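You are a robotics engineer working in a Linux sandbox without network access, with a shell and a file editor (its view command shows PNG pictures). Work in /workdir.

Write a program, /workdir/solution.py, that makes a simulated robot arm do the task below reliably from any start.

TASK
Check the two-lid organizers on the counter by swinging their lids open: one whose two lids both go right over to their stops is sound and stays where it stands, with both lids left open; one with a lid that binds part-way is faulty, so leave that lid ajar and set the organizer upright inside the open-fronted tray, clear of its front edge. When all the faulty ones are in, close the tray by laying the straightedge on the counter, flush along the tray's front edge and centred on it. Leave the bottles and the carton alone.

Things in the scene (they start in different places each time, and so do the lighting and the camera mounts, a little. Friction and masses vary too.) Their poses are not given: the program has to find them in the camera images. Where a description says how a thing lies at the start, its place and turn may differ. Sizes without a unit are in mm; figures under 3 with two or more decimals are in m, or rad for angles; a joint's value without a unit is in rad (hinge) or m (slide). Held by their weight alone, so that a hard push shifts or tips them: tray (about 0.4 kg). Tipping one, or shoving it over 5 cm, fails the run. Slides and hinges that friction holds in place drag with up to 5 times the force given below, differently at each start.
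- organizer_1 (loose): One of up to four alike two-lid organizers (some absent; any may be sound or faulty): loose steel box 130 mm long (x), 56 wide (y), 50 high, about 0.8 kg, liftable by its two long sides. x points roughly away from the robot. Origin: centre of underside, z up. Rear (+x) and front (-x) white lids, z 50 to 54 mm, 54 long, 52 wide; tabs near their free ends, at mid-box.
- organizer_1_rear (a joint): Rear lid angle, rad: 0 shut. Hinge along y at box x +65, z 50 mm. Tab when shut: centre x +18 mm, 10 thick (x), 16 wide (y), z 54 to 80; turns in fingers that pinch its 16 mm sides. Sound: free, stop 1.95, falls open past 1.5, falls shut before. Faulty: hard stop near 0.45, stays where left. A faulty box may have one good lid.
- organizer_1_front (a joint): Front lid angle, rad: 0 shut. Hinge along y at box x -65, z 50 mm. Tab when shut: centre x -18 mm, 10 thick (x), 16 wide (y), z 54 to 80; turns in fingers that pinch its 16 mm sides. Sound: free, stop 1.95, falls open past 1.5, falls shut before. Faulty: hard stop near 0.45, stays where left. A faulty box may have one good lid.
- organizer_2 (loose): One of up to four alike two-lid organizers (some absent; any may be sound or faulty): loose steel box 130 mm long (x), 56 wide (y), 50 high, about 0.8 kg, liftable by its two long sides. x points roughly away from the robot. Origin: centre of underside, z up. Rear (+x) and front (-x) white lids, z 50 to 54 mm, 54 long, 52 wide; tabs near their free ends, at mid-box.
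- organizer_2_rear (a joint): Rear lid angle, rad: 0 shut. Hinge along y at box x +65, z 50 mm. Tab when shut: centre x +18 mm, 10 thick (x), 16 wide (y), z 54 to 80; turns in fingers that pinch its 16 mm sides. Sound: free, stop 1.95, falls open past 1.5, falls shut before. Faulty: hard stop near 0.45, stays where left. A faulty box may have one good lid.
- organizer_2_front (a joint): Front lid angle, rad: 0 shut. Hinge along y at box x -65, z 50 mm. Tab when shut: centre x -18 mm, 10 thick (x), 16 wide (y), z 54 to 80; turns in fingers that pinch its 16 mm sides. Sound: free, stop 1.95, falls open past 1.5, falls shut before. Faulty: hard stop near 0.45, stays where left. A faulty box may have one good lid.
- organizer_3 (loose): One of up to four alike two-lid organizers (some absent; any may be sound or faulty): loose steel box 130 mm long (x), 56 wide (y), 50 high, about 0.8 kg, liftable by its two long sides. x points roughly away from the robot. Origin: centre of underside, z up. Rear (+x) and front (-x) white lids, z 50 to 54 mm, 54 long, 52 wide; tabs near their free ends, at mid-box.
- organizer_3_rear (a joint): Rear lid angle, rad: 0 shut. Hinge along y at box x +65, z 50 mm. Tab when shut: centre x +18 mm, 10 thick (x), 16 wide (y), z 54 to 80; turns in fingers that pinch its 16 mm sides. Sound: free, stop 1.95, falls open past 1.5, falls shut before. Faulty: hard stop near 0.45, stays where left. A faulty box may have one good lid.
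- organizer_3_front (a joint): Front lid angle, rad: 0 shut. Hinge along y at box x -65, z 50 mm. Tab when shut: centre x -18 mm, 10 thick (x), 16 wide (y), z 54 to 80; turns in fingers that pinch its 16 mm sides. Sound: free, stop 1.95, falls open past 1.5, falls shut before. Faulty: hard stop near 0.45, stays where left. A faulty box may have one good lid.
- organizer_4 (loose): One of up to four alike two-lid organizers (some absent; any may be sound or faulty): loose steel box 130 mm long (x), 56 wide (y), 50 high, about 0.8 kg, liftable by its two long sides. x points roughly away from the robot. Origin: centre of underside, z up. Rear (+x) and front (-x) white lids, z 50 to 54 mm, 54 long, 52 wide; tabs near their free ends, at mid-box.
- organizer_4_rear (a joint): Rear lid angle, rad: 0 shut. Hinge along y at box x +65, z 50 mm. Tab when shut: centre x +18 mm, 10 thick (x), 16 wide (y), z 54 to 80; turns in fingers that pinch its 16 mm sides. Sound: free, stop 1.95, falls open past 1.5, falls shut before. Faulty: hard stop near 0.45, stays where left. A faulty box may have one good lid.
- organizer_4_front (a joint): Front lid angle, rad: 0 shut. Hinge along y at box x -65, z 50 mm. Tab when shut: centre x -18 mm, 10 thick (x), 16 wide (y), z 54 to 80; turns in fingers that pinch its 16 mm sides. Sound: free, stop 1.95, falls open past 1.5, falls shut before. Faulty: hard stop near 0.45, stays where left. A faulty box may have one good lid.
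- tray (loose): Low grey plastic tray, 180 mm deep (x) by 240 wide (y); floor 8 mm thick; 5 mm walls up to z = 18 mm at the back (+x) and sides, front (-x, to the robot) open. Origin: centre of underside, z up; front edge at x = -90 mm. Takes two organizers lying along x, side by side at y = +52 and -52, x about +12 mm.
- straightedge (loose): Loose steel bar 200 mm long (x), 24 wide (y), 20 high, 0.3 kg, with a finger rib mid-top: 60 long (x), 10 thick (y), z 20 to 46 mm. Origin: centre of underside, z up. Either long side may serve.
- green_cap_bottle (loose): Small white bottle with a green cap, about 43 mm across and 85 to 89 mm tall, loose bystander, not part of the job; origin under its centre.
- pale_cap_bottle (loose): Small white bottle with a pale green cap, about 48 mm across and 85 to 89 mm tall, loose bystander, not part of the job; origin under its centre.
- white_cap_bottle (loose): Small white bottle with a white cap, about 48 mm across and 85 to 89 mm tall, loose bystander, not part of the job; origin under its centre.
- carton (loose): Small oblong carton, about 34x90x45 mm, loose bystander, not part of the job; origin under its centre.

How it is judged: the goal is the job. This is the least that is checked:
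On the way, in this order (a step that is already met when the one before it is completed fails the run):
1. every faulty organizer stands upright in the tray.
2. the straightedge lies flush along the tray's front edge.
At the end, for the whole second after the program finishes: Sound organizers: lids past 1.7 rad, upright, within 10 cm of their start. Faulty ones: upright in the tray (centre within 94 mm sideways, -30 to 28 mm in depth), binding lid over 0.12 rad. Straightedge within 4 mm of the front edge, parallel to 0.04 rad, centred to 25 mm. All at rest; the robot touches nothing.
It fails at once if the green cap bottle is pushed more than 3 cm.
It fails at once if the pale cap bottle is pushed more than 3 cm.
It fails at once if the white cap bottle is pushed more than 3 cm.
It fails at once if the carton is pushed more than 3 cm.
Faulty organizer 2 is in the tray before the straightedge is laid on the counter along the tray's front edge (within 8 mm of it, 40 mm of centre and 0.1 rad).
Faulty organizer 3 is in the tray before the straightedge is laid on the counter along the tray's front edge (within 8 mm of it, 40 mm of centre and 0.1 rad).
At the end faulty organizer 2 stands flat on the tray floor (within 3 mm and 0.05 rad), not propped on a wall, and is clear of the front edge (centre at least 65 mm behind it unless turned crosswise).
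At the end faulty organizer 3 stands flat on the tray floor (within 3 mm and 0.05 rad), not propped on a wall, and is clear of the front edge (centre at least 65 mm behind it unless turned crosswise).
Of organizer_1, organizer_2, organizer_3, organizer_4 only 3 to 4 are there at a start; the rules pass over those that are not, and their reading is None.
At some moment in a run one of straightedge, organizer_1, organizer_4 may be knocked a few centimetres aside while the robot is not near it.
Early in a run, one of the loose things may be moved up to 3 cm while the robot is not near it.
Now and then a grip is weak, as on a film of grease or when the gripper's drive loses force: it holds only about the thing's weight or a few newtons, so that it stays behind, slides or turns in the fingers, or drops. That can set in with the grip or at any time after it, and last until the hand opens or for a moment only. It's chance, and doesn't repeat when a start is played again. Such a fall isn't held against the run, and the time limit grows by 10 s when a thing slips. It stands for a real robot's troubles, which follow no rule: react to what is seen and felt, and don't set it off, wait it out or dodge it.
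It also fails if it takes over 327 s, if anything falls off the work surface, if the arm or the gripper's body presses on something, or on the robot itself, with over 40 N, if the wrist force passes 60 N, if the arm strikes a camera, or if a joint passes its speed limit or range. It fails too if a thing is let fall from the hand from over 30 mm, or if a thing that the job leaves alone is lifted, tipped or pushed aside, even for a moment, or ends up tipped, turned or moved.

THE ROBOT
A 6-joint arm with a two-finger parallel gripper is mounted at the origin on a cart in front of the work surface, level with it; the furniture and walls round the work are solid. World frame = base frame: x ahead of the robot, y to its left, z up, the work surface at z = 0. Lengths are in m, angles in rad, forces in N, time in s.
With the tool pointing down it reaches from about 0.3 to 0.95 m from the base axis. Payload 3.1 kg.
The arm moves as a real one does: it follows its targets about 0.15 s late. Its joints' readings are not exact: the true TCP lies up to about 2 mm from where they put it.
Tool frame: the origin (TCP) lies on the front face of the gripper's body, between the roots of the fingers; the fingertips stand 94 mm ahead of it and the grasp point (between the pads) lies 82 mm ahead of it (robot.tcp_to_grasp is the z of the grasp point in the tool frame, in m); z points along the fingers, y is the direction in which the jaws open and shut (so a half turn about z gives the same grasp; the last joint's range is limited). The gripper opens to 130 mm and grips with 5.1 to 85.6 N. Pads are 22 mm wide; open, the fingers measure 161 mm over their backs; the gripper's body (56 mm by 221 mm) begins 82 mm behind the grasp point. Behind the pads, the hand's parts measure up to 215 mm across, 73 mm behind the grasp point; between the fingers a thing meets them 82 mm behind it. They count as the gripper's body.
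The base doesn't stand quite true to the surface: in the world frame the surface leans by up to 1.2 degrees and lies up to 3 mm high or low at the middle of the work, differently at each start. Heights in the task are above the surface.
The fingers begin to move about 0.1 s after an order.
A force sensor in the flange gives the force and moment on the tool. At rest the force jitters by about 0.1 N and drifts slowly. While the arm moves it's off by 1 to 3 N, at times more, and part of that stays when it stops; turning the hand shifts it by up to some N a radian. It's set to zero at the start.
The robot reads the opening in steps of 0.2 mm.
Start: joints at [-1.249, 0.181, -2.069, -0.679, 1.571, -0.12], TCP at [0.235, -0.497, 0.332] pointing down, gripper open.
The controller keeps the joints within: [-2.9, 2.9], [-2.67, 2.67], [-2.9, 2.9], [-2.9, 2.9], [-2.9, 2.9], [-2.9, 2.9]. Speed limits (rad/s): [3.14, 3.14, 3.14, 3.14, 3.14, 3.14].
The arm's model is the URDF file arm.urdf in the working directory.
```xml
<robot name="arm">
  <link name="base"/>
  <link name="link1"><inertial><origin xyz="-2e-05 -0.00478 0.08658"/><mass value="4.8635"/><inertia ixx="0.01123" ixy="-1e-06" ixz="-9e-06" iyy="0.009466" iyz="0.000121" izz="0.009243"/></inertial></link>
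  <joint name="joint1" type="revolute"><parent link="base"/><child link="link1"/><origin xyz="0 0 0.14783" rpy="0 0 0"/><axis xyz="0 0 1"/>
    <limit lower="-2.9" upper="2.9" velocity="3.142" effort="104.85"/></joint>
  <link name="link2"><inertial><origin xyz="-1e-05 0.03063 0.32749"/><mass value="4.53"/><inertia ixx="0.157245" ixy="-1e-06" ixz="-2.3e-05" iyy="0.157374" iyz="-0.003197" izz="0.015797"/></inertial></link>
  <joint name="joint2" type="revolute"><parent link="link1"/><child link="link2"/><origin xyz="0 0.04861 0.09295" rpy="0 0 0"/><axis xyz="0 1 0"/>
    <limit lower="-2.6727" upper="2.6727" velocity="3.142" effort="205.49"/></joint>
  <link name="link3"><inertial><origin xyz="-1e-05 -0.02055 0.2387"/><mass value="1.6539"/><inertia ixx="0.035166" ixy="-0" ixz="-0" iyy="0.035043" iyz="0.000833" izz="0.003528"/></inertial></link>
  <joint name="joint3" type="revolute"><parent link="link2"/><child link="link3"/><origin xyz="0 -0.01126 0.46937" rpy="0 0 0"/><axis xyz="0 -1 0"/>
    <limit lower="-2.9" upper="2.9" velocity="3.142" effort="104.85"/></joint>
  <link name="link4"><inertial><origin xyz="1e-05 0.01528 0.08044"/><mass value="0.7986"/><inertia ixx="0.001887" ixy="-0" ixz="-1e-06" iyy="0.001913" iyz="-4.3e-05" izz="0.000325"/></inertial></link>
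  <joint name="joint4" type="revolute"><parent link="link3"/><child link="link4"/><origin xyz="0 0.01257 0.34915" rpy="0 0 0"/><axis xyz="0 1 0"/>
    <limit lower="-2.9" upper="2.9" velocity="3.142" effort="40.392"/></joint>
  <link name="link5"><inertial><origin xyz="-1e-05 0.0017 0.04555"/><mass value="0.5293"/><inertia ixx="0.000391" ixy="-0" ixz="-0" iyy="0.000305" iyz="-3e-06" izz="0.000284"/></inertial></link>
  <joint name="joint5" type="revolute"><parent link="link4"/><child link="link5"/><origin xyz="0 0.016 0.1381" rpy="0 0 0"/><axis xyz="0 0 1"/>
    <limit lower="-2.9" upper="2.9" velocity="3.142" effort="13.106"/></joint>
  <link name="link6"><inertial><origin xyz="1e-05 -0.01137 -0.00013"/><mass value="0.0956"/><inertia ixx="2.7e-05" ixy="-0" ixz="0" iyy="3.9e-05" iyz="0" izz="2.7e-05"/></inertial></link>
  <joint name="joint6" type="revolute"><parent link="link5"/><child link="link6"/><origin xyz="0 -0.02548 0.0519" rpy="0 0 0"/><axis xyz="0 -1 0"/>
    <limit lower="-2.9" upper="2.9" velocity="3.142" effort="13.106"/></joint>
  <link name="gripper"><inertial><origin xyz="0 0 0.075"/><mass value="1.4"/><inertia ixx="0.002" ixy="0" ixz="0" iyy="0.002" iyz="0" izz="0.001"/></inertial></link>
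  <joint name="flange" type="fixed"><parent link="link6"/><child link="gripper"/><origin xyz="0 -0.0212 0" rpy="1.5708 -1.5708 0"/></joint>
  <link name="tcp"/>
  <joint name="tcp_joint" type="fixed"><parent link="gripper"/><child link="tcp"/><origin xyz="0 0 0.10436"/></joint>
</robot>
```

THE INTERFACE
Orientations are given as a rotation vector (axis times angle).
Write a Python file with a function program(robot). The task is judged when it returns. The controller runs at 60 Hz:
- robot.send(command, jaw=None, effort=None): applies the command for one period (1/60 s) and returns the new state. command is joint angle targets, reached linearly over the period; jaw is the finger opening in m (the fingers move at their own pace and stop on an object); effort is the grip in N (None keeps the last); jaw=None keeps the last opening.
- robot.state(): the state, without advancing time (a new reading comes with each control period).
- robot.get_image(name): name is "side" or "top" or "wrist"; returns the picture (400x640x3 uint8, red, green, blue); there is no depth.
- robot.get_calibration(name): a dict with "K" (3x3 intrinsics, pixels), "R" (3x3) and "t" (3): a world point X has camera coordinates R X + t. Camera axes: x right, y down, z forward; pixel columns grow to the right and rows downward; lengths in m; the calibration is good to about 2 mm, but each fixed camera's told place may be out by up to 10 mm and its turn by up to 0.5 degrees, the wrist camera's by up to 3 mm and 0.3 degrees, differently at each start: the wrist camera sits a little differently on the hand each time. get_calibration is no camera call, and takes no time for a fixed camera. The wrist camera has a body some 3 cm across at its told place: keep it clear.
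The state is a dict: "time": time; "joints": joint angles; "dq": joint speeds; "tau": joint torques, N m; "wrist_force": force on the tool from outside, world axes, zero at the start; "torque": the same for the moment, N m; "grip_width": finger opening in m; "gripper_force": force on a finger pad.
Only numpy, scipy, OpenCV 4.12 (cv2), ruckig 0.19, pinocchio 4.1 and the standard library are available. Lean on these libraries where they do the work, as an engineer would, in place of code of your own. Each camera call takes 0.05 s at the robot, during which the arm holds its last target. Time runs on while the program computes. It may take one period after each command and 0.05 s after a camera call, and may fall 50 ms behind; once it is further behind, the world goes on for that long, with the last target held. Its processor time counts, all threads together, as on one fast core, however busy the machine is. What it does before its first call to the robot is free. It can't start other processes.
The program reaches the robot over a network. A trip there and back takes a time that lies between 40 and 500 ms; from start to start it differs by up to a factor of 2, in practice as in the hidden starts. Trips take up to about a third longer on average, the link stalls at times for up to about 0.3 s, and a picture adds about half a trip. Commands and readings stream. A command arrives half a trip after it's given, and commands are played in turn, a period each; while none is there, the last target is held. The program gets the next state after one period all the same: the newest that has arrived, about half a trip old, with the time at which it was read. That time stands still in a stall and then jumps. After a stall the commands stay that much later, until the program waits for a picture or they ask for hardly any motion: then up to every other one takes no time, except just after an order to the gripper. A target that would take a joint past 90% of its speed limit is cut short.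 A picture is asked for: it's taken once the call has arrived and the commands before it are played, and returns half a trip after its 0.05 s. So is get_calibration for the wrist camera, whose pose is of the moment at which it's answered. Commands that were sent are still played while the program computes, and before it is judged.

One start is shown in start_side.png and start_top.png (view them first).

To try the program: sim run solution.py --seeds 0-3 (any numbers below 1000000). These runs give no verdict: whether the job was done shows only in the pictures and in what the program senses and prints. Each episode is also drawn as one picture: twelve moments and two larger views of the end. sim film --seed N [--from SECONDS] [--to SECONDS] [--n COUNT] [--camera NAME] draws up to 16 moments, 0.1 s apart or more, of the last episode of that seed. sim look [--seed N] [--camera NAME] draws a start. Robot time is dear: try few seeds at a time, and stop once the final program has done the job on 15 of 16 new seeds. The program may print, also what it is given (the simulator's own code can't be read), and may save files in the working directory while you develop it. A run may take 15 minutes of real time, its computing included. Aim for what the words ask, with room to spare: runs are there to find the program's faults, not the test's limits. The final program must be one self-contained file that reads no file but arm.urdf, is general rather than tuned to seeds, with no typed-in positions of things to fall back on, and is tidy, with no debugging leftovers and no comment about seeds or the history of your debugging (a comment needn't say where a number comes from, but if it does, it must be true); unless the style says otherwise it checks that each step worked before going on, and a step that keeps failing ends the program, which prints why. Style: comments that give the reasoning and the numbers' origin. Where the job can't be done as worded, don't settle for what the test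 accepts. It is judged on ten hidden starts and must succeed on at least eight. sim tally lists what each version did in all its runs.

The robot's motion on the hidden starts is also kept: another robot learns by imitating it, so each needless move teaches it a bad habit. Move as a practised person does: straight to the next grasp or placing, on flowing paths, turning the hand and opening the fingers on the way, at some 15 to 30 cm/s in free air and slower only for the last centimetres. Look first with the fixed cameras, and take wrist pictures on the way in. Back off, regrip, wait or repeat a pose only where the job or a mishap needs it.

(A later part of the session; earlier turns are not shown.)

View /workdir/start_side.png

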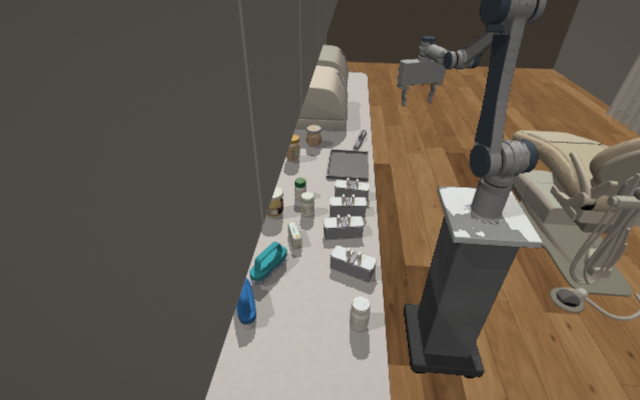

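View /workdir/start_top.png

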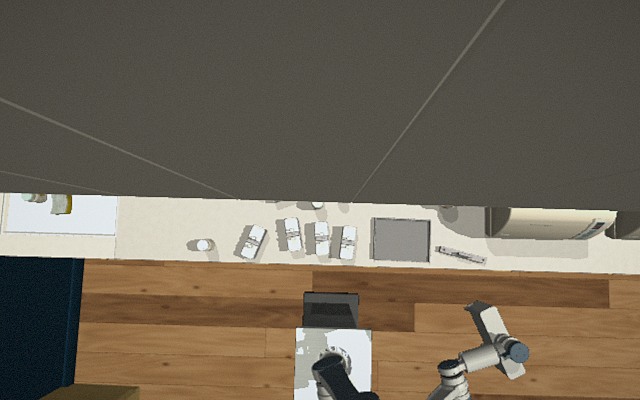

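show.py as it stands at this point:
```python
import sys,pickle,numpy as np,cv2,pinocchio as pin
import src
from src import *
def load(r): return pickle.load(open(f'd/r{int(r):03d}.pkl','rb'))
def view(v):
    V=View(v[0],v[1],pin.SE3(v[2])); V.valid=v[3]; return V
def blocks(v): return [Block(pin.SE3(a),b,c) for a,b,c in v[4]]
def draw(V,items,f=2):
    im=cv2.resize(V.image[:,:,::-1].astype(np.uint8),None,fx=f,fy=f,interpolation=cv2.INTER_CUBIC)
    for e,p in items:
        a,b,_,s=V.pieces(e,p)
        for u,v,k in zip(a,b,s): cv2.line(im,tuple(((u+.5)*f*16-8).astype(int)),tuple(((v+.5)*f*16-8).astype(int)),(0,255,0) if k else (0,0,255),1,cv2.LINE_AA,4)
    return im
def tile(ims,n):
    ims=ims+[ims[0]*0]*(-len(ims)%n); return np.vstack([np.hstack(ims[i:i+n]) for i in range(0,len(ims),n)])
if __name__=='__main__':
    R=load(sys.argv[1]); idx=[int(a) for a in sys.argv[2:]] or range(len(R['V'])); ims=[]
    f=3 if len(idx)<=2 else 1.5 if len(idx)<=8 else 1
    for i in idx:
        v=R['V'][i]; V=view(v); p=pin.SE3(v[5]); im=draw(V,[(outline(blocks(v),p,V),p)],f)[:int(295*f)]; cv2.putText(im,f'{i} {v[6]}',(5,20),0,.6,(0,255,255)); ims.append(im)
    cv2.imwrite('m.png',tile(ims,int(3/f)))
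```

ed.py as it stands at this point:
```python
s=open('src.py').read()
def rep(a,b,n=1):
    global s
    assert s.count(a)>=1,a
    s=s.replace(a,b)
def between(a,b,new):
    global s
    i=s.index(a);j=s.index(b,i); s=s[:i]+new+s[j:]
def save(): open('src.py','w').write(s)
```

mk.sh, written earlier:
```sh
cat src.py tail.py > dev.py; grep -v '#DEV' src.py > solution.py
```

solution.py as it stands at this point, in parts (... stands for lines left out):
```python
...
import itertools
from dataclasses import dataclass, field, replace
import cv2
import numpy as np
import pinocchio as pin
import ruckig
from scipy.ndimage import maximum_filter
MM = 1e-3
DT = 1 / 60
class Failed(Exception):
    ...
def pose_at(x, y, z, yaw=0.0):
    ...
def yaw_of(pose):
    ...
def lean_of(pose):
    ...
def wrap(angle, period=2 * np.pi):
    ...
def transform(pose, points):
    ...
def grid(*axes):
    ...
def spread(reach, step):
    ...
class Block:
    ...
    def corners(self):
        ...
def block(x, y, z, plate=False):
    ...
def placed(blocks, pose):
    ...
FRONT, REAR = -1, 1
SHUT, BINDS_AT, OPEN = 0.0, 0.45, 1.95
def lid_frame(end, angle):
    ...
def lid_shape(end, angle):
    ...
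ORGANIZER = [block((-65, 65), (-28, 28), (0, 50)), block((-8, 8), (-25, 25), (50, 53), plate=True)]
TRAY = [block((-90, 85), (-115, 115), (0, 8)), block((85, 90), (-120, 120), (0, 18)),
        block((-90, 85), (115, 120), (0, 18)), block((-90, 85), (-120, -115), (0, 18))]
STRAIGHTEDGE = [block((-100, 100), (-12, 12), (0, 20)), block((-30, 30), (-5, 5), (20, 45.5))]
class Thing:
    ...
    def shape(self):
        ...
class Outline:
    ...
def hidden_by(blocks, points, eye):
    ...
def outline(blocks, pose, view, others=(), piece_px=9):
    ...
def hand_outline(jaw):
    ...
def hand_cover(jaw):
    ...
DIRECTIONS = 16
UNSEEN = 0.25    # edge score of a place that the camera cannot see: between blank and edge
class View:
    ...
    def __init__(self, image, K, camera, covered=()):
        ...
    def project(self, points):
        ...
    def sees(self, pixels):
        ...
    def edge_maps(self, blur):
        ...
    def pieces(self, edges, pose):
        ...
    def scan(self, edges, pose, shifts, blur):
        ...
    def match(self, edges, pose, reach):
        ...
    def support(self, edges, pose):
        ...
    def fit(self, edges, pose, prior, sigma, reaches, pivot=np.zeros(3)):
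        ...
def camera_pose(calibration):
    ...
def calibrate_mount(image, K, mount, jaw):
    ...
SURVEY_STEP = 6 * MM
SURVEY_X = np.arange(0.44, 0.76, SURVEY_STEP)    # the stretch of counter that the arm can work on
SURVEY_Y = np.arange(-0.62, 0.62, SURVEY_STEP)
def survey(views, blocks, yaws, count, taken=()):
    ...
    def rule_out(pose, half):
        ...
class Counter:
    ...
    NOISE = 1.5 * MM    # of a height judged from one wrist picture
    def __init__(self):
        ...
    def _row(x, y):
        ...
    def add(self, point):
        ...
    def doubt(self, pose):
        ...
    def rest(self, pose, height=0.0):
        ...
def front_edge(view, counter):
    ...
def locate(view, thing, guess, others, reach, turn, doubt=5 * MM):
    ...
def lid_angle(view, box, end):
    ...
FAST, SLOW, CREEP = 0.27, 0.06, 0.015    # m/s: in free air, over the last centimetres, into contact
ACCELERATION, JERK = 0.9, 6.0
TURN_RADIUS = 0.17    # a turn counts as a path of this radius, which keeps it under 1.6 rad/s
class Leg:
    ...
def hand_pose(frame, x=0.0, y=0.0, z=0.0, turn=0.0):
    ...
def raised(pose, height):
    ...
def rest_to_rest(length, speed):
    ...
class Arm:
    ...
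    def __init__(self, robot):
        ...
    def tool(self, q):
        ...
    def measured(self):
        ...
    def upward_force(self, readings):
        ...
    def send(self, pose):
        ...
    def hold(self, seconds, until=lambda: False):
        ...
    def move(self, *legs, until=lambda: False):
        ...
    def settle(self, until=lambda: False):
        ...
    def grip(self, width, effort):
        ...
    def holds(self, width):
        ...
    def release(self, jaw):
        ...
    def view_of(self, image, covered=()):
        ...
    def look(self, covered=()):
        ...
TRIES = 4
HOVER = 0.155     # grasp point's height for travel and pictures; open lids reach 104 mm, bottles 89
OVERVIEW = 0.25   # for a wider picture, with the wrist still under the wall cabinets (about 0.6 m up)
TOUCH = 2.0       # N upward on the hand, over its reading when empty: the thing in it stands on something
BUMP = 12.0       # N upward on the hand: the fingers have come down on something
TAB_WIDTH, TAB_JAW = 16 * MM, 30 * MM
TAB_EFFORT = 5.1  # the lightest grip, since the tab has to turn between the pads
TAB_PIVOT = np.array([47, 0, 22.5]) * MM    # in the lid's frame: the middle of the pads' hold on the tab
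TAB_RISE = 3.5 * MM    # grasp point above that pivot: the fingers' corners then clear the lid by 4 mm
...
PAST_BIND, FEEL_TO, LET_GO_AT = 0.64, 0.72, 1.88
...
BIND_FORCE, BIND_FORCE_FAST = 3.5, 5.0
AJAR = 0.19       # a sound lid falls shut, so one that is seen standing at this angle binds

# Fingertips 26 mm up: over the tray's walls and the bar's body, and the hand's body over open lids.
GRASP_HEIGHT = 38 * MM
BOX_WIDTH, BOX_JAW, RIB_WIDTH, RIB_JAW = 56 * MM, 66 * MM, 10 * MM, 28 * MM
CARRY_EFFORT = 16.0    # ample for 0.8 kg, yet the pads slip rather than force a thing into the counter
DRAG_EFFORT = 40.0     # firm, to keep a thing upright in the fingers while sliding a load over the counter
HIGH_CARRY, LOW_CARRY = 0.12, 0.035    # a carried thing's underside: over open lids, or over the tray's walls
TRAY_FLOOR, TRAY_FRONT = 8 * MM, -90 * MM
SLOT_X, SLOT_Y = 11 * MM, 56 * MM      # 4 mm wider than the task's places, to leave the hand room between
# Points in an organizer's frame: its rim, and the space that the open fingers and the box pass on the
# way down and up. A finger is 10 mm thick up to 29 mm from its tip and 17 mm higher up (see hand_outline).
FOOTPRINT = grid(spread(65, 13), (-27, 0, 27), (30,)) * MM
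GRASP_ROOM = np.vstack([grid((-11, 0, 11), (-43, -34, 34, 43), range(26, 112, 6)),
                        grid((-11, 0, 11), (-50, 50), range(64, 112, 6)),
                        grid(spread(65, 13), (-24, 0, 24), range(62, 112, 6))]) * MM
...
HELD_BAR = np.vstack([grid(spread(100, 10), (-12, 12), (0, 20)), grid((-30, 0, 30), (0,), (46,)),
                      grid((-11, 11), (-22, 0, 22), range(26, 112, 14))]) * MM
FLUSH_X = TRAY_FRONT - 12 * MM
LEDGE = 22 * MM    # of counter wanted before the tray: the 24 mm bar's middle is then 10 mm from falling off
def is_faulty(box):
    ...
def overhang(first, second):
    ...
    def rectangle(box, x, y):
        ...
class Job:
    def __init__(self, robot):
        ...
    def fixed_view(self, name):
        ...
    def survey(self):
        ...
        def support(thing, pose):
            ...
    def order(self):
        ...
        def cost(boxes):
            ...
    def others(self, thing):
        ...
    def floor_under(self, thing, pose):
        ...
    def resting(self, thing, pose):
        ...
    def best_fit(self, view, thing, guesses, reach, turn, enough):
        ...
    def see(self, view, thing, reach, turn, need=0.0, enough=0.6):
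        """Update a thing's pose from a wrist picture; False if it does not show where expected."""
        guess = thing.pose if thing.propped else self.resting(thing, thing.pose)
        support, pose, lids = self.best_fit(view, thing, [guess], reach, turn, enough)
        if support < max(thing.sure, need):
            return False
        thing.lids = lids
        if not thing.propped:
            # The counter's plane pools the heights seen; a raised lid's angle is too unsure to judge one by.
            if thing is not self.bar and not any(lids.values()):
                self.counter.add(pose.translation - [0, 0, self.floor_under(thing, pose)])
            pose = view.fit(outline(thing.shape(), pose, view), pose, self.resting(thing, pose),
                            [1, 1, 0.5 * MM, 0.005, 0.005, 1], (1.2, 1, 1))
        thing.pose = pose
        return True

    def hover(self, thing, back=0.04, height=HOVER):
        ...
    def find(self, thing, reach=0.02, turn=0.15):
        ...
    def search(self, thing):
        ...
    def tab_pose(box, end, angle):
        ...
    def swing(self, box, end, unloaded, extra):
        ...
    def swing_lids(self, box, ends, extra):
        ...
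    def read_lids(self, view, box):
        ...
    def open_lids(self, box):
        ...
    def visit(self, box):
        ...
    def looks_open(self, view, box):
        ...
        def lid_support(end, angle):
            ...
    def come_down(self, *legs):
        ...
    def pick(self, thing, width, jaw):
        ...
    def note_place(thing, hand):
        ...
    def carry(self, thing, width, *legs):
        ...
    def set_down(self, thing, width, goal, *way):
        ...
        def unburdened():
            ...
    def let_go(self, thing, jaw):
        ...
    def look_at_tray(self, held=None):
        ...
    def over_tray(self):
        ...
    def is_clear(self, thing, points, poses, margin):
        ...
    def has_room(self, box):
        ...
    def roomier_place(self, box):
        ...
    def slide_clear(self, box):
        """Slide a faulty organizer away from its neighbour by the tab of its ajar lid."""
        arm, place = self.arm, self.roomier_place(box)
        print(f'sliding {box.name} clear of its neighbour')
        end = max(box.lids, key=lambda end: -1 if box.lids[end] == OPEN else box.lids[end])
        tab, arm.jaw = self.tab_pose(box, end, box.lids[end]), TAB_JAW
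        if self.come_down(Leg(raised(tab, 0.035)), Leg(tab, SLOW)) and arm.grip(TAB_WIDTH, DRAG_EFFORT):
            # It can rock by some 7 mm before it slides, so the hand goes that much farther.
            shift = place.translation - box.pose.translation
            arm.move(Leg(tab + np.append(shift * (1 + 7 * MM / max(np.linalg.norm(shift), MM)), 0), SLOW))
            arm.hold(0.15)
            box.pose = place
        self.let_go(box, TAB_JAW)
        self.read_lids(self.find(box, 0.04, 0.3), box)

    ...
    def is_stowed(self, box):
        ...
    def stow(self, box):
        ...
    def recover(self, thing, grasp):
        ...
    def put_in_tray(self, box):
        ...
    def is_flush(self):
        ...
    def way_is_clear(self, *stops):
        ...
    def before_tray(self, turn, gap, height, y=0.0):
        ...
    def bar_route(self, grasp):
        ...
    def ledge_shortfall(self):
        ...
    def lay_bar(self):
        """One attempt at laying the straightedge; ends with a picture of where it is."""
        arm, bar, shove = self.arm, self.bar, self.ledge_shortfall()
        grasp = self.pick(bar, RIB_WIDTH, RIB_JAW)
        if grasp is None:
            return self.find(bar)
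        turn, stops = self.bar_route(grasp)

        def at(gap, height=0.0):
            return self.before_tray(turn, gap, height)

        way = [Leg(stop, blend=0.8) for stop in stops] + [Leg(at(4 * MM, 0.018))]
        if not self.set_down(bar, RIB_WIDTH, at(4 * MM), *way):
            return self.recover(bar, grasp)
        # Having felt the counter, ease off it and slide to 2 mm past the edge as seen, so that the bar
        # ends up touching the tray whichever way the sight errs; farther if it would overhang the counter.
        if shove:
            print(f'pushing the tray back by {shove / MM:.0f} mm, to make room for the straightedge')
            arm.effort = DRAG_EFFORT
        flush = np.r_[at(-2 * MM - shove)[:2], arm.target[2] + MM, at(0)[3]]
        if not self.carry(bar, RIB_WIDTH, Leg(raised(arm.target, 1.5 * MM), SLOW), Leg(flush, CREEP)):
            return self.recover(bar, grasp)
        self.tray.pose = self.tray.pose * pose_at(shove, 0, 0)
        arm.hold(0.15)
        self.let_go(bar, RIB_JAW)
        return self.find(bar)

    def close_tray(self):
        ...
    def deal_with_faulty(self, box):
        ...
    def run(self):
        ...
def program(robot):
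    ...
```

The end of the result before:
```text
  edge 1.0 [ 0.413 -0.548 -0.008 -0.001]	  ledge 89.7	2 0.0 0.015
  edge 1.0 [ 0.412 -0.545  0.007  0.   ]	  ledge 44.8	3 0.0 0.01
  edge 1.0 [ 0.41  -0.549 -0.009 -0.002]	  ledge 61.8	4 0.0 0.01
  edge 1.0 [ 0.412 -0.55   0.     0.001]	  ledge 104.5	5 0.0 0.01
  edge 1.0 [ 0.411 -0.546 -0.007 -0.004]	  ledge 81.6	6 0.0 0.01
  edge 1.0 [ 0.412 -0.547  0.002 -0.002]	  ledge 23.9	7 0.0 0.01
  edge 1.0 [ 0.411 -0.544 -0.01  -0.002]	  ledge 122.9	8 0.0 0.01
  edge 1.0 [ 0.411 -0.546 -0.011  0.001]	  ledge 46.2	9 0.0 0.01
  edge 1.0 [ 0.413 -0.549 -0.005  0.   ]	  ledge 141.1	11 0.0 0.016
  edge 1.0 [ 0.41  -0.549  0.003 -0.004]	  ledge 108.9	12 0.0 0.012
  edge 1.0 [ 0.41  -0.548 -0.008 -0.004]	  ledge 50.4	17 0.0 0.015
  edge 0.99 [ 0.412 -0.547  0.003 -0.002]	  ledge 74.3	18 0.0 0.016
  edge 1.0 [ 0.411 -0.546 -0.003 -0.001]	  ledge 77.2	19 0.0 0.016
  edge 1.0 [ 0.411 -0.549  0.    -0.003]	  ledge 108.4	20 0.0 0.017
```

```bash
cd /workdir && sim run dev.py --seeds 17 > o.txt; grep -v '^ *lid' o.txt | grep -v 'swing\|survey' | tail -32
```

```text
      see organizer from y = +0.02 t=23.7 sup 0.82 [ 529.4 -294.2    0.7  -21.6] moved [ 1.   0.8 -2.5  4. ]
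      see tray t=23.7 sup 0.92 [ 518.1 -237.6   -5.4  -26.9] moved [-0.7  0.8 -1.  -1.4]
      in tray [ 12.5 -56.3   8.3   3.9]
      see organizer from y = +0.16 t=26.6 sup 0.80 [552.  162.   -0.6 165.3] moved [ 0.3 -0.5  1.   0.5]
      see organizer from y = +0.16 t=36.5 sup 0.78 [552.4 162.4  -0.3 163.7] moved [ 0.5  0.3  1.  -2.1]
    the organizer from y = +0.16 is sound
      see organizer from y = +0.30 t=38.1 sup 0.82 [ 501.8  301.4    2.2 -238.7] moved [7.8 0.4 2.3 1.3]
      see organizer from y = +0.30 t=48.2 sup 0.79 [ 502.3  301.7    2.4 -236. ] moved [0.7 0.5 1.4 2. ]
    the organizer from y = +0.30 is sound
      see organizer from y = +0.43 t=49.7 sup 0.83 [ 498.9  430.1    3.7 -114.4] moved [7.9 0.1 1.2 5.6]
      see organizer from y = +0.43 t=54.5 sup 0.81 [ 503.1  426.4    2.4 -112.2] moved [ 4.2 -3.6 -0.6  1.4]
    the organizer from y = +0.43 is faulty
      see organizer from y = +0.30 t=54.5 sup 0.78 [ 501.7  300.     2.7 -239.4] moved [-0.5 -1.4  1.3 -2.2]
      set down False [ 0.   0.  -1.2  0.1]
      see organizer from y = +0.43 t=63.2 sup 0.85 [ 529.9 -182.4    1.   -21.9] moved [-0.6 -0.1 -2.3  5.2]
      see tray t=63.2 sup 0.91 [ 517.5 -238.7   -5.4  -27. ] moved [-0.6 -1.2 -0.1  0. ]
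      in tray [11.  56.7  7.5  7.8]
      see straightedge t=65.4 sup 0.71 [ 478.7 -523.5   -8.6 1695.5] moved [  3.2 -12.    0.    1.5]
      edge 1.0 [ 0.4106 -0.5458 -0.009  -0.0021]
      ledge 16.2
      carry 3 0.064
      set down True [ 0.2 -0.1  0.6  0.1]
    pushing the tray back by 6 mm, to make room for the straightedge
      see straightedge t=73.6 sup 0.87 [  417.6  -224.7    -5.1 -1597.4] moved [-5.8 11.9 -0.   1. ]
      see tray t=73.6 sup 0.93 [ 519.1 -239.1   -5.8  -27.9] moved [-4.2 -0.2 -0.5 -0.3]
      bar [-0.2 11.5  2.8]
      final 0.8 [-4. -7.  0.] [[0.67, 0.35], [0.78, 0.32]]
      final 0.84 [-39.  -7.  -0.] [[0.72, 0.31], [0.84, 0.4]]
    done
    d/r021.pkl
seed 17 drawn, picture: /workdir/pics/film_36_17.png
1 run
```

```bash
cd /workdir && cat lg.py; python3 lg.py 21 69.5 73 6; python3 - <<'E'
from show import *
R=load(21); print([(i,v[6]) for i,v in enumerate(R['V']) if 'stra' in v[6]])
import os
i=[i for i,v in enumerate(R['V']) if 'stra' in v[6]]
os.system(f'python3 show.py 21 {i[0]} {i[1]}')
E
```

View /workdir/m.png

```text
from show import *
from p1 import fk
np.set_printoptions(precision=1,suppress=True,linewidth=170)
R=load(sys.argv[1]); a,b=map(float,sys.argv[2:4])
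for q,j,e,s in R['L'][::int(sys.argv[4])]:
    if a<=s['time']<=b: print('%.2f'%s['time'],fk(q).translation*1000-[0,0,82.1],fk(s['joints']).translation*1000-[0,0,82.1],j,e,s['wrist_force'],np.round(s['torque']*100),'%.1f %.1f'%(s['grip_width']*1000,s['gripper_force']))
69.58 [ 411.6 -236.5   50.2] [ 411.  -238.3   63.5] 0.0 16.0 [ 0.9  0.1 -1.3] [ 3.  7. -1.] 9.9 16.0
69.67 [ 411.6 -236.4   44.9] [ 411.3 -237.3   56.7] 0.0 16.0 [ 1.4 -0.1 -2.8] [ 1.  7. -2.] 9.9 16.0
69.77 [ 411.6 -236.3   39.2] [ 411.6 -236.9   51.4] 0.0 16.0 [ 2.2  0.9 -2.9] [-4.  6. -4.] 9.9 16.0
69.88 [ 411.6 -236.3   36.9] [ 411.7 -236.7   45.3] 0.0 16.0 [ 1.9 -0.  -2.5] [-3.  7. -2.] 9.9 16.0
69.97 [ 411.6 -236.3   35.4] [ 411.6 -236.4   40. ] 0.0 16.0 [ 2.3  0.2 -3.4] [-1. 10. -2.] 9.9 16.0
70.07 [ 411.6 -236.3   33.9] [ 411.6 -236.4   37.4] 0.0 16.0 [ 1.3 -0.2 -1.9] [-0. 10. -1.] 9.9 16.0
70.17 [ 411.6 -236.3   32.4] [ 411.7 -236.4   35.6] 0.0 16.0 [ 0.9  0.8 -1.7] [-4.  6. -3.] 9.9 16.0
70.28 [ 411.6 -236.3   31.5] [ 411.7 -236.3   34.1] 0.0 16.0 [ 0.7 -0.2 -2.3] [ 0.  7. -0.] 9.9 16.0
70.37 [ 411.6 -236.3   31.6] [ 411.7 -236.3   33.5] 0.0 16.0 [-5.9  5.9 15.7] [122. 170.  -1.] 9.9 16.0
70.47 [ 411.6 -236.3   33.2] [ 411.7 -236.1   33.5] 0.0 16.0 [-8.8  7.9 22.7] [172. 234.  -1.] 9.9 16.0
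70.58 [ 411.6 -236.3   33.6] [ 411.6 -236.1   33.5] 0.0 40.0 [-8.4  8.  21.7] [166. 225.  -0.] 9.9 16.0
70.67 [ 411.6 -236.3   34.5] [ 411.6 -236.1   33.5] 0.0 40.0 [-1.7  2.5  8.8] [56. 81. -0.] 9.8 40.0
70.78 [ 412.4 -236.3   35. ] [ 411.5 -236.1   33.5] 0.0 40.0 [ 3.9 -1.8  1.1] [-32. -34.  -4.] 9.8 40.0
70.88 [ 413.9 -236.3   35. ] [ 411.1 -235.8   33.6] 0.0 40.0 [ 2.   0.4 -1. ] [-16.  -7.  -1.] 9.8 40.0
70.97 [ 415.4 -236.4   34.9] [ 411.3 -235.9   33.7] 0.0 40.0 [ 1.3  0.6 -2.3] [ 1. 14. -5.] 9.8 40.0
71.07 [ 416.9 -236.4   34.8] [ 412.7 -236.4   34. ] 0.0 40.0 [ 1.3 -0.3 -3.5] [-6.  7. -1.] 9.8 40.0
71.17 [ 418.4 -236.5   34.8] [ 414.5 -236.4   34.3] 0.0 40.0 [ 1.2  0.4 -2.6] [-4.  6. -3.] 9.8 40.0
71.27 [ 419.9 -236.5   34.7] [ 416.2 -236.5   34.5] 0.0 40.0 [-0.4  1.4 -0.3] [25. 67. -1.] 9.8 40.0
71.38 [ 421.4 -236.6   34.6] [ 416.6 -236.9   34. ] 0.0 40.0 [-5.4  2.2 -0.9] [ 51. 147.   3.] 9.8 40.0
71.47 [ 422.9 -236.6   34.6] [ 416.9 -236.9   33.8] 0.0 40.0 [-12.8   4.8   8.7] [ 88. 319.   9.] 9.8 40.0
71.58 [ 423.4 -236.6   34.5] [ 417.4 -236.8   33.7] 0.0 40.0 [-18.6   7.   15.9] [123. 468.   9.] 9.8 40.1
71.67 [ 423.4 -236.6   34.5] [ 418.5 -237.1   33.7] 0.0 40.0 [-16.8   4.7  11.5] [ 80. 418.  13.] 9.8 40.1
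71.78 [ 423.4 -236.6   34.5] [ 419.3 -237.3   33.7] 0.028 40.0 [-14.2   3.7   6.2] [ 61. 354.  13.] 9.8 40.1
71.87 [ 423.4 -236.6   34.5] [ 419.4 -237.3   33.7] 0.028 40.0 [-15.2   3.9   7.8] [ 69. 380.  12.] 9.8 40.1
71.97 [ 423.4 -236.6   34.7] [ 422.4 -237.6   34.9] 0.028 40.0 [ 1.5 -0.1  1.5] [-8.  3. -2.] 21.1 0.0
72.08 [ 423.4 -236.6   37.9] [ 424.1 -236.    35.1] 0.028 40.0 [ 1.4 -0.5  0.6] [ 0. 10. -1.] 27.3 0.0
72.17 [ 423.4 -236.6   49.2] [ 424.2 -236.    35.3] 0.028 40.0 [ 1.2  0.2 -0.2] [ 1. 10. -2.] 27.9 0.0
72.27 [ 423.4 -236.6   69. ] [ 424.1 -236.1   38.8] 0.028 40.0 [ 1.2 -0.3 -0.9] [ 2.  7. -1.] 28.1 0.0
72.37 [ 423.4 -236.6   93.3] [ 423.9 -236.    49.2] 0.028 40.0 [ 1.1  0.5 -0. ] [-2. 11. -4.] 28.1 0.0
72.47 [ 423.4 -236.6  116.2] [ 424.1 -236.2   69.3] 0.028 40.0 [0.6 1.5 0.1] [-2.  5. -5.] 28.1 0.0
72.57 [ 423.4 -235.8  132.5] [ 424.4 -236.4   90.3] 0.028 40.0 [ 1.  -0.3  0.1] [-1.  4. -2.] 28.1 0.0
72.67 [ 423.6 -230.   143.1] [ 424.6 -236.5  112.5] 0.028 40.0 [ 2.4 -0.3  0.8] [-0.  7. -2.] 28.1 0.0
72.78 [ 423.9 -217.4  152.1] [ 424.4 -235.   130.8] 0.028 40.0 [ 2.2 -0.1  1.2] [-4.  7. -3.] 28.1 0.0
72.87 [ 424.4 -202.1  161.9] [ 423.6 -230.5  141.5] 0.028 40.0 [ 1.8 -0.2  0.8] [-6.  5. -3.] 28.1 0.0
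72.97 [ 424.7 -189.1  170.1] [ 423.8 -219.8  151.5] 0.028 40.0 [1.4 0.2 1.1] [-4.  4. -3.] 28.1 0.0
[(15, 'the straightedge'), (16, 'the straightedge')]
```

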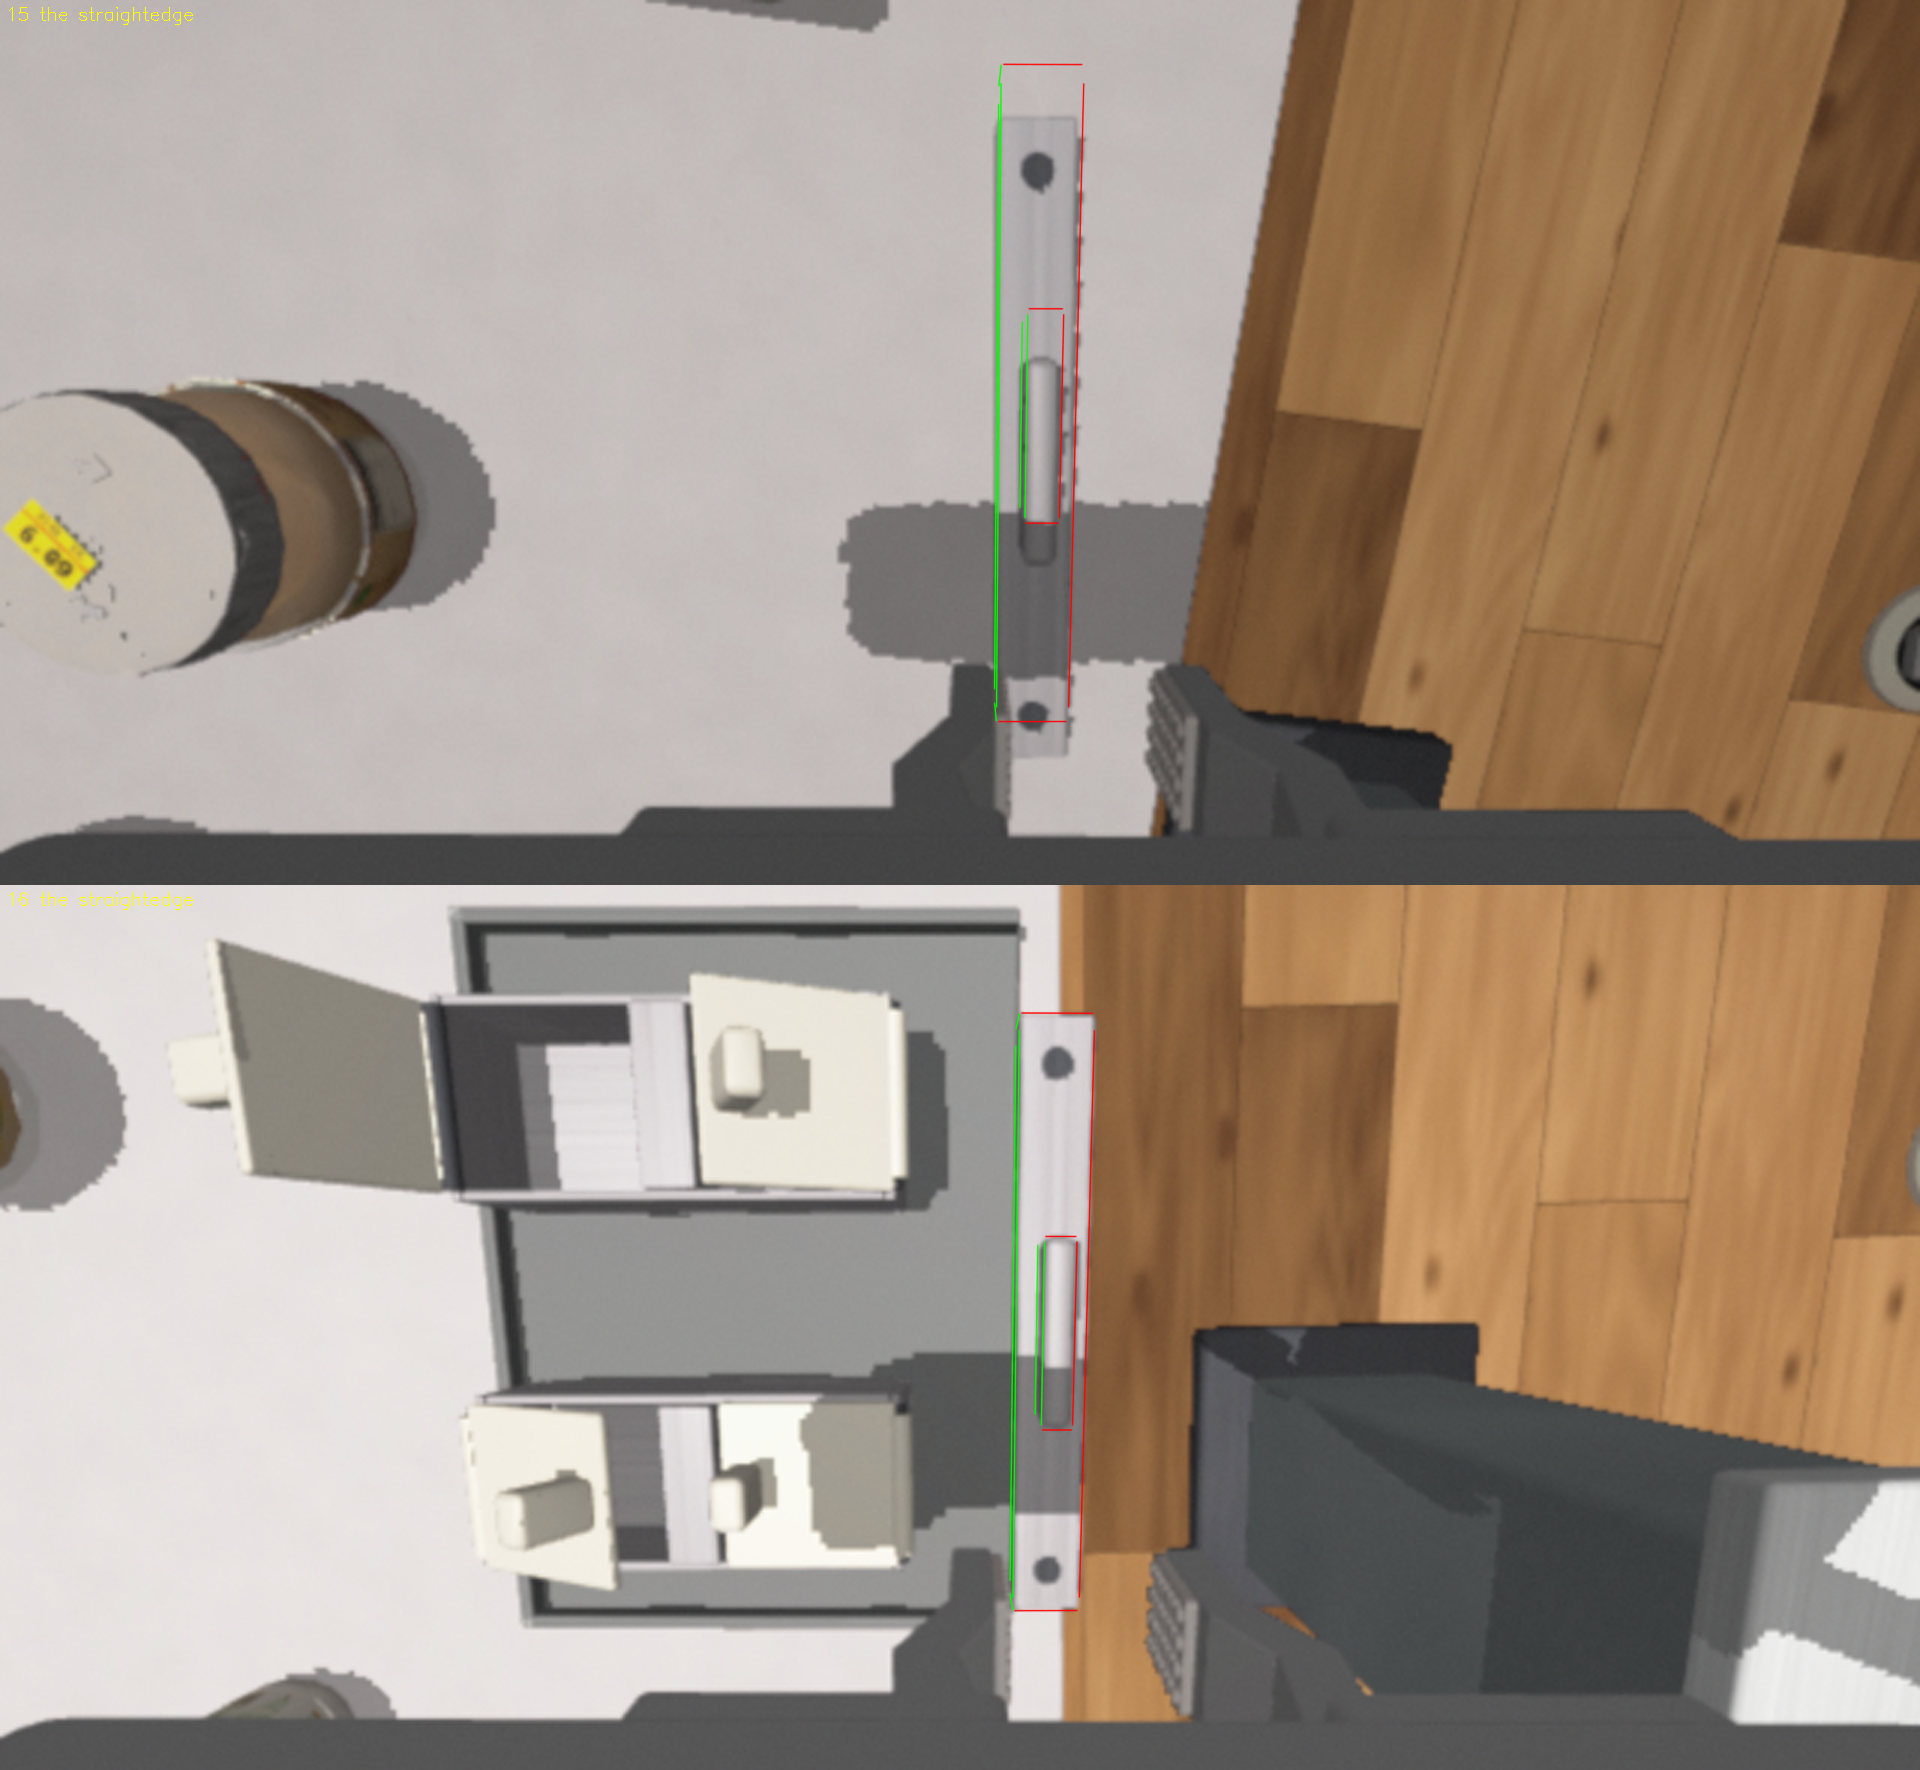

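```bash
cd /workdir && cat > b6.py <<'E'
from show import *
np.set_printoptions(linewidth=220,suppress=True)
for r in (2,3,4,5,6,7,8,9,11,12,13,17,18,20,21):
    R=load(r)
    for v in [v for v in R['V'] if 'stra' in v[6]][:2]:
        V=view(v); p=pin.SE3(v[5]); B=blocks(v); S=[];X=[]
        for d in spread(.024,.003):
            q=p*pose_at(d,0,0); e=outline(B,q,V); f=V.fit(e,q,q,[1,1,.0003,.008,.008,1],(2.5,2,1.4,1,1,1)); S.append(V.support(e,f)); X.append(p.actInv(f.translation)[0])
        print(r,np.round(np.array(S)*100).astype(int),round(X[np.argmax(S)]*1000,1))
E
python3 b6.py
```

```text
2 [66 68 72 72 73 75 73 82 82 79 73 71 72 70 70 67 64] -0.0
2 [70 72 71 71 74 74 74 78 78 76 76 71 71 69 69 67 66] -0.7
3 [76 76 80 79 82 81 82 91 91 89 86 84 85 83 82 80 79] 0.0
3 [67 72 72 72 75 76 76 79 81 75 76 74 74 71 71 69 70] -0.0
4 [70 74 74 74 76 77 78 87 87 87 78 75 78 75 76 74 70] 0.0
4 [69 72 73 74 75 77 78 82 82 83 81 80 80 79 76 76 76] 1.6
5 [60 63 63 63 65 66 67 77 77 77 67 67 68 67 68 67 65] 0.0
5 [70 70 70 71 74 74 74 78 78 78 76 74 74 72 68 70 69] 0.0
6 [68 72 72 71 76 76 76 86 86 83 77 76 76 76 76 74 71] -0.0
6 [69 70 71 72 73 74 79 79 81 76 76 76 76 73 70 71 70] 0.0
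7 [59 61 63 64 67 70 72 77 80 81 73 71 72 71 72 72 68] -0.0
7 [80 83 83 84 84 86 85 89 89 88 84 83 83 83 79 79 79] -0.0
8 [65 70 72 72 77 77 77 84 84 81 81 82 82 79 78 78 74] -1.4
8 [74 79 80 86 86 86 87 92 92 90 89 90 90 85 84 83 78] 0.0
9 [78 79 81 82 82 84 84 89 92 92 82 82 82 81 78 78 74] 0.0
9 [74 78 78 76 79 82 80 80 83 82 75 75 72 72 72 72 67] 0.0
11 [69 73 73 74 77 77 78 85 85 84 82 77 77 77 78 77 74] -0.2
11 [72 73 74 73 76 76 78 78 79 79 74 75 75 71 73 73 72] 0.0
12 [67 69 70 73 73 75 78 78 79 88 86 81 81 79 79 78 78] 4.6
12 [69 74 74 75 78 81 78 83 83 83 82 77 77 75 74 74 71] -0.0
13 [53 56 56 57 59 59 63 64 69 68 64 64 66 63 64 64 63] 0.0
13 [75 74 74 76 80 80 80 84 84 83 78 78 78 75 74 74 74] -0.1
17 [70 75 75 79 80 80 84 84 87 88 87 81 79 78 78 76 76] 3.1
17 [42 43 41 42 43 45 47 45 48 46 46 47 48 47 46 46 48] 0.0
18 [72 75 75 75 79 79 82 91 91 89 83 82 83 83 79 78 75] -0.0
18 [77 79 79 80 83 83 88 88 90 89 82 81 81 77 76 76 72] -0.4
20 [71 74 74 77 79 79 83 88 87 87 81 80 78 75 78 77 72] -1.1
20 [70 77 78 76 78 80 80 85 85 84 83 79 79 76 75 75 75] 0.0
21 [64 66 69 69 67 69 69 70 74 74 73 78 82 79 76 76 74] 13.3
21 [77 83 83 85 86 86 88 89 90 89 84 84 84 83 83 82 79] -0.0
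```

```bash
cd /workdir && python3 - <<'E'
from ed import *
rep('''        thing.lids = lids
        if not thing.propped:
''','''        thing.lids = lids
        if thing is self.bar:    # its long sides match wherever it slides along them, so give its ends a close look
            edges = outline(thing.shape(), pose, view)
            pose = max((pose * pose_at(x, 0, 0) for x in spread(0.04, MM)), key=lambda p: view.support(edges, p))
            print('   slid to', np.round(hand_pose(pose) * 1000, 1))  #DEV
        if not thing.propped:
''')
rep('''            # It can rock by some 7 mm before it slides, so the hand goes that much farther.
''','')
rep("(1 + 7 * MM / max(","(1 + GIVE / max(")
rep('''HIGH_CARRY, LOW_CARRY =''','''GIVE = 6 * MM          # the arm was measured to yield 4 mm or more before such a load slides
HIGH_CARRY, LOW_CARRY =''')
between("        if shove:\n","        if not self.carry(bar, RIB_WIDTH, Leg(raised(arm.target, 1.5","""        beyond, rise = 2 * MM, MM
        if shove:    # the yielding arm also dips a little
            print(f'pushing the tray back by {shove / MM:.0f} mm, to make room for the straightedge')
            arm.effort, beyond, rise = DRAG_EFFORT, shove + GIVE, 2.5 * MM
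        flush = np.r_[at(-beyond)[:2], arm.target[2] + rise, at(0)[3]]
""")
save()
E
sh mk.sh; sim run dev.py --seeds 17 > o.txt; grep -v '^ *lid' o.txt | grep -v 'swing\|survey' | tail -18; head -2 o.txt; python3 lg.py 22 69 74 8
```

```text
      in tray [10.3 56.   7.5  3.3]
      see straightedge t=66.2 sup 0.71 [ 475.8 -506.    -8.8 1698.2] moved [0.4 5.5 0.  4.1]
       slid to [ 476.5 -510.9   -8.9 1698.2]
      edge 1.0 [ 0.4107 -0.5458 -0.0092 -0.002 ]
      ledge 16.0
      carry 3 0.064
      set down True [ 0.1 -0.1  0.4  0. ]
    pushing the tray back by 6 mm, to make room for the straightedge
      see straightedge t=74.5 sup 0.89 [  420.4  -238.     -5.2 -1597. ] moved [-7.  -1.3 -0.1  1.8]
       slid to [  420.4  -238.     -5.2 -1597. ]
      see tray t=74.5 sup 0.93 [ 522.2 -239.3   -5.9  -27.9] moved [-1.1 -0.3 -0.4  0.1]
      bar [-0.2 -1.7  3.6]
      final 0.8 [-4. -7.  0.] [[0.71, 0.32], [0.73, 0.32]]
      final 0.78 [-39.  -7.  -0.] [[0.72, 0.33], [0.84, 0.43]]
    done
    d/r022.pkl
seed 17 drawn, picture: /workdir/pics/film_37_17.png
1 run
seed 17: ran (76.73 s, 5.26 s of it while the program computed)
  peaks (forces smoothed over 0.04 s; joint_speed as a share of its limit): {'wrist_N': 22.73, 'joint_speed': 0.37}
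69.00 [ 409.3 -432.6   65.4] [ 435.8 -464.    64.6] 0.0 16.0 [ 2.1  1.3 -1.6] [ 2. 11. -4.] 9.9 16.0
69.12 [ 404.7 -415.8   65.6] [ 418.6 -443.9   64.9] 0.0 16.0 [ 1.2  0.9 -2.4] [11. 17. -2.] 9.9 16.0
69.26 [ 405.3 -388.8   65.9] [ 406.9 -427.8   65.4] 0.0 16.0 [ 0.6 -0.8 -2.2] [ 5. 10.  0.] 9.9 16.0
69.40 [ 406.3 -353.4   66.4] [ 402.8 -406.4   65.9] 0.0 16.0 [ 0.9 -2.  -3.3] [-9. 10.  1.] 9.9 16.0
69.53 [ 407.3 -317.5   66.9] [ 403.6 -377.2   66.3] 0.0 16.0 [ 2.   0.8 -2.2] [-2.  5. -1.] 9.9 16.0
69.67 [ 408.3 -281.7   67.3] [ 405.5 -339.3   66.8] 0.0 16.0 [ 1.2 -0.9 -2.7] [ 1.  8. -1.] 9.9 16.0
69.79 [ 409.1 -252.5   67.7] [ 407.8 -304.4   67.2] 0.0 16.0 [ 3.4  0.2 -2.7] [ 3. 13. -0.] 9.9 16.0
69.93 [ 409.5 -238.6   67.6] [ 408.8 -269.4   67.6] 0.0 16.0 [ 2.9  1.6 -3.1] [16.  8. -2.] 9.9 16.0
70.07 [ 410.3 -236.6   61.3] [ 409.3 -247.6   67.9] 0.0 16.0 [ 1.   1.2 -2.1] [19.  6. -1.] 9.9 16.0
70.19 [ 411.3 -236.5   52.4] [ 410.3 -239.7   66.6] 0.0 16.0 [ 1.2  0.2 -1.2] [ 6.  5. -2.] 9.9 16.0
70.33 [ 411.5 -236.4   45.9] [ 411.  -237.5   58.3] 0.0 16.0 [ 2.2  0.  -3.7] [ 4.  8. -1.] 9.9 16.0
70.46 [ 411.4 -236.3   38.5] [ 411.4 -237.    50.5] 0.0 16.0 [ 1.3  0.3 -2.4] [ 1.  8. -2.] 9.9 16.0
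70.59 [ 411.4 -236.3   36.2] [ 411.5 -236.6   42.8] 0.0 16.0 [ 1.6  0.6 -3. ] [-0.  6. -4.] 9.9 16.0
70.72 [ 411.4 -236.3   34.2] [ 411.3 -236.4   37.7] 0.0 16.0 [ 2.4  0.9 -2.2] [ 1. 13. -4.] 9.9 16.0
70.87 [ 411.4 -236.3   32.2] [ 411.5 -236.3   35.3] 0.0 16.0 [ 2.   0.7 -2.4] [ 1. 10. -4.] 9.9 16.0
71.00 [ 411.4 -236.3   31.4] [ 411.5 -236.3   33.3] 0.0 16.0 [ 1.7  1.1 -1.9] [ 5. 11. -5.] 9.9 16.0
71.13 [ 411.4 -236.3   32.5] [ 411.4 -236.2   33.2] 0.0 16.0 [-7.7  7.9 20.2] [155. 215.  -6.] 9.9 16.0
71.26 [ 411.4 -236.3   33.3] [ 411.4 -236.1   33.2] 0.0 40.0 [-7.3  7.4 19.8] [152. 208.  -6.] 9.9 16.0
71.40 [ 411.6 -236.3   34.7] [ 411.4 -236.2   33.3] 0.0 40.0 [-0.5  1.6  5.9] [28. 48. -5.] 9.8 40.0
71.53 [ 413.4 -236.3   34.9] [ 410.9 -235.8   33.3] 0.0 40.0 [ 2.4  0.1 -0.8] [-18. -10.  -2.] 9.8 40.0
71.67 [ 415.4 -236.4   35. ] [ 411.4 -235.9   33.5] 0.0 40.0 [ 1.5  0.6 -3. ] [ 0.  8. -4.] 9.8 40.0
71.79 [ 417.4 -236.4   35.1] [ 413.8 -235.9   34.2] 0.0 40.0 [ 2.   0.4 -3. ] [10.  2. -3.] 9.8 40.0
71.93 [ 419.4 -236.5   35.3] [ 416.1 -236.2   34.7] 0.0 40.0 [-0.   1.6 -2.2] [24. 43. -1.] 9.8 40.0
72.07 [ 421.4 -236.5   35.4] [ 416.7 -236.6   34.4] 0.0 40.0 [-5.1  2.5  0.9] [ 51. 163.  -1.] 9.8 40.0
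72.20 [ 423.4 -236.6   35.5] [ 417.1 -237.2   33.9] 0.0 40.0 [-10.    3.5   3.5] [ 74. 275.   0.] 9.8 40.0
72.33 [ 425.4 -236.7   35.6] [ 417.7 -237.2   33.8] 0.0 40.0 [-16.7   4.2   8.8] [ 92. 407.   4.] 9.8 40.1
72.47 [ 427.3 -236.7   35.8] [ 419.8 -237.6   33.8] 0.0 40.0 [-13.4   2.4   2.5] [ 47. 335.  10.] 9.8 40.1
72.59 [ 427.4 -236.7   35.8] [ 421.7 -237.8   33.8] 0.0 40.0 [-12.3   1.4   0.5] [ 36. 307.   9.] 9.8 40.0
72.73 [ 427.4 -236.7   35.8] [ 422.9 -237.8   33.8] 0.028 40.0 [-10.4   1.2  -2.8] [ 26. 269.   6.] 9.8 40.0
72.86 [ 427.4 -236.7   35.8] [ 423.2 -237.8   33.9] 0.028 40.0 [-7.8 -1.1 -5.3] [-33. 111.  -2.] 10.1 2.1
72.99 [ 427.4 -236.7   37.4] [ 427.7 -236.5   35.8] 0.028 40.0 [1.7 0.2 0.8] [ 1.  9. -2.] 26.3 0.0
73.12 [ 427.4 -236.7   50.4] [ 428.1 -236.4   36.5] 0.028 40.0 [ 1.8  0.2 -0.1] [ 4.  7. -2.] 27.9 0.0
73.26 [ 427.4 -236.7   78.1] [ 427.9 -236.4   42.9] 0.028 40.0 [ 1.8 -0.1 -1.3] [2. 9. 1.] 28.1 0.0
73.39 [ 427.4 -236.7  110. ] [ 428.  -236.5   62.2] 0.028 40.0 [ 0.7 -0.1  0.3] [ 1.  9. -3.] 28.1 0.0
73.53 [ 427.5 -235.4  133.2] [ 428.4 -236.8   91.8] 0.028 40.0 [2.1 0.7 0.6] [-1.  6. -3.] 28.1 0.0
73.67 [ 427.8 -224.5  147.4] [ 428.5 -236.4  121.6] 0.028 40.0 [ 1.6 -1.3  0.9] [-4.  7. -2.] 28.1 0.0
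73.79 [ 428.3 -204.8  160.2] [ 427.7 -231.9  139.4] 0.028 40.0 [ 1.4 -0.7 -0.1] [-4.  3. -1.] 28.1 0.0
73.92 [ 428.8 -187.7  171.1] [ 427.9 -217.8  153.4] 0.028 40.0 [ 2.3 -1.1  0.1] [-0.  4. -1.] 28.1 0.0
```

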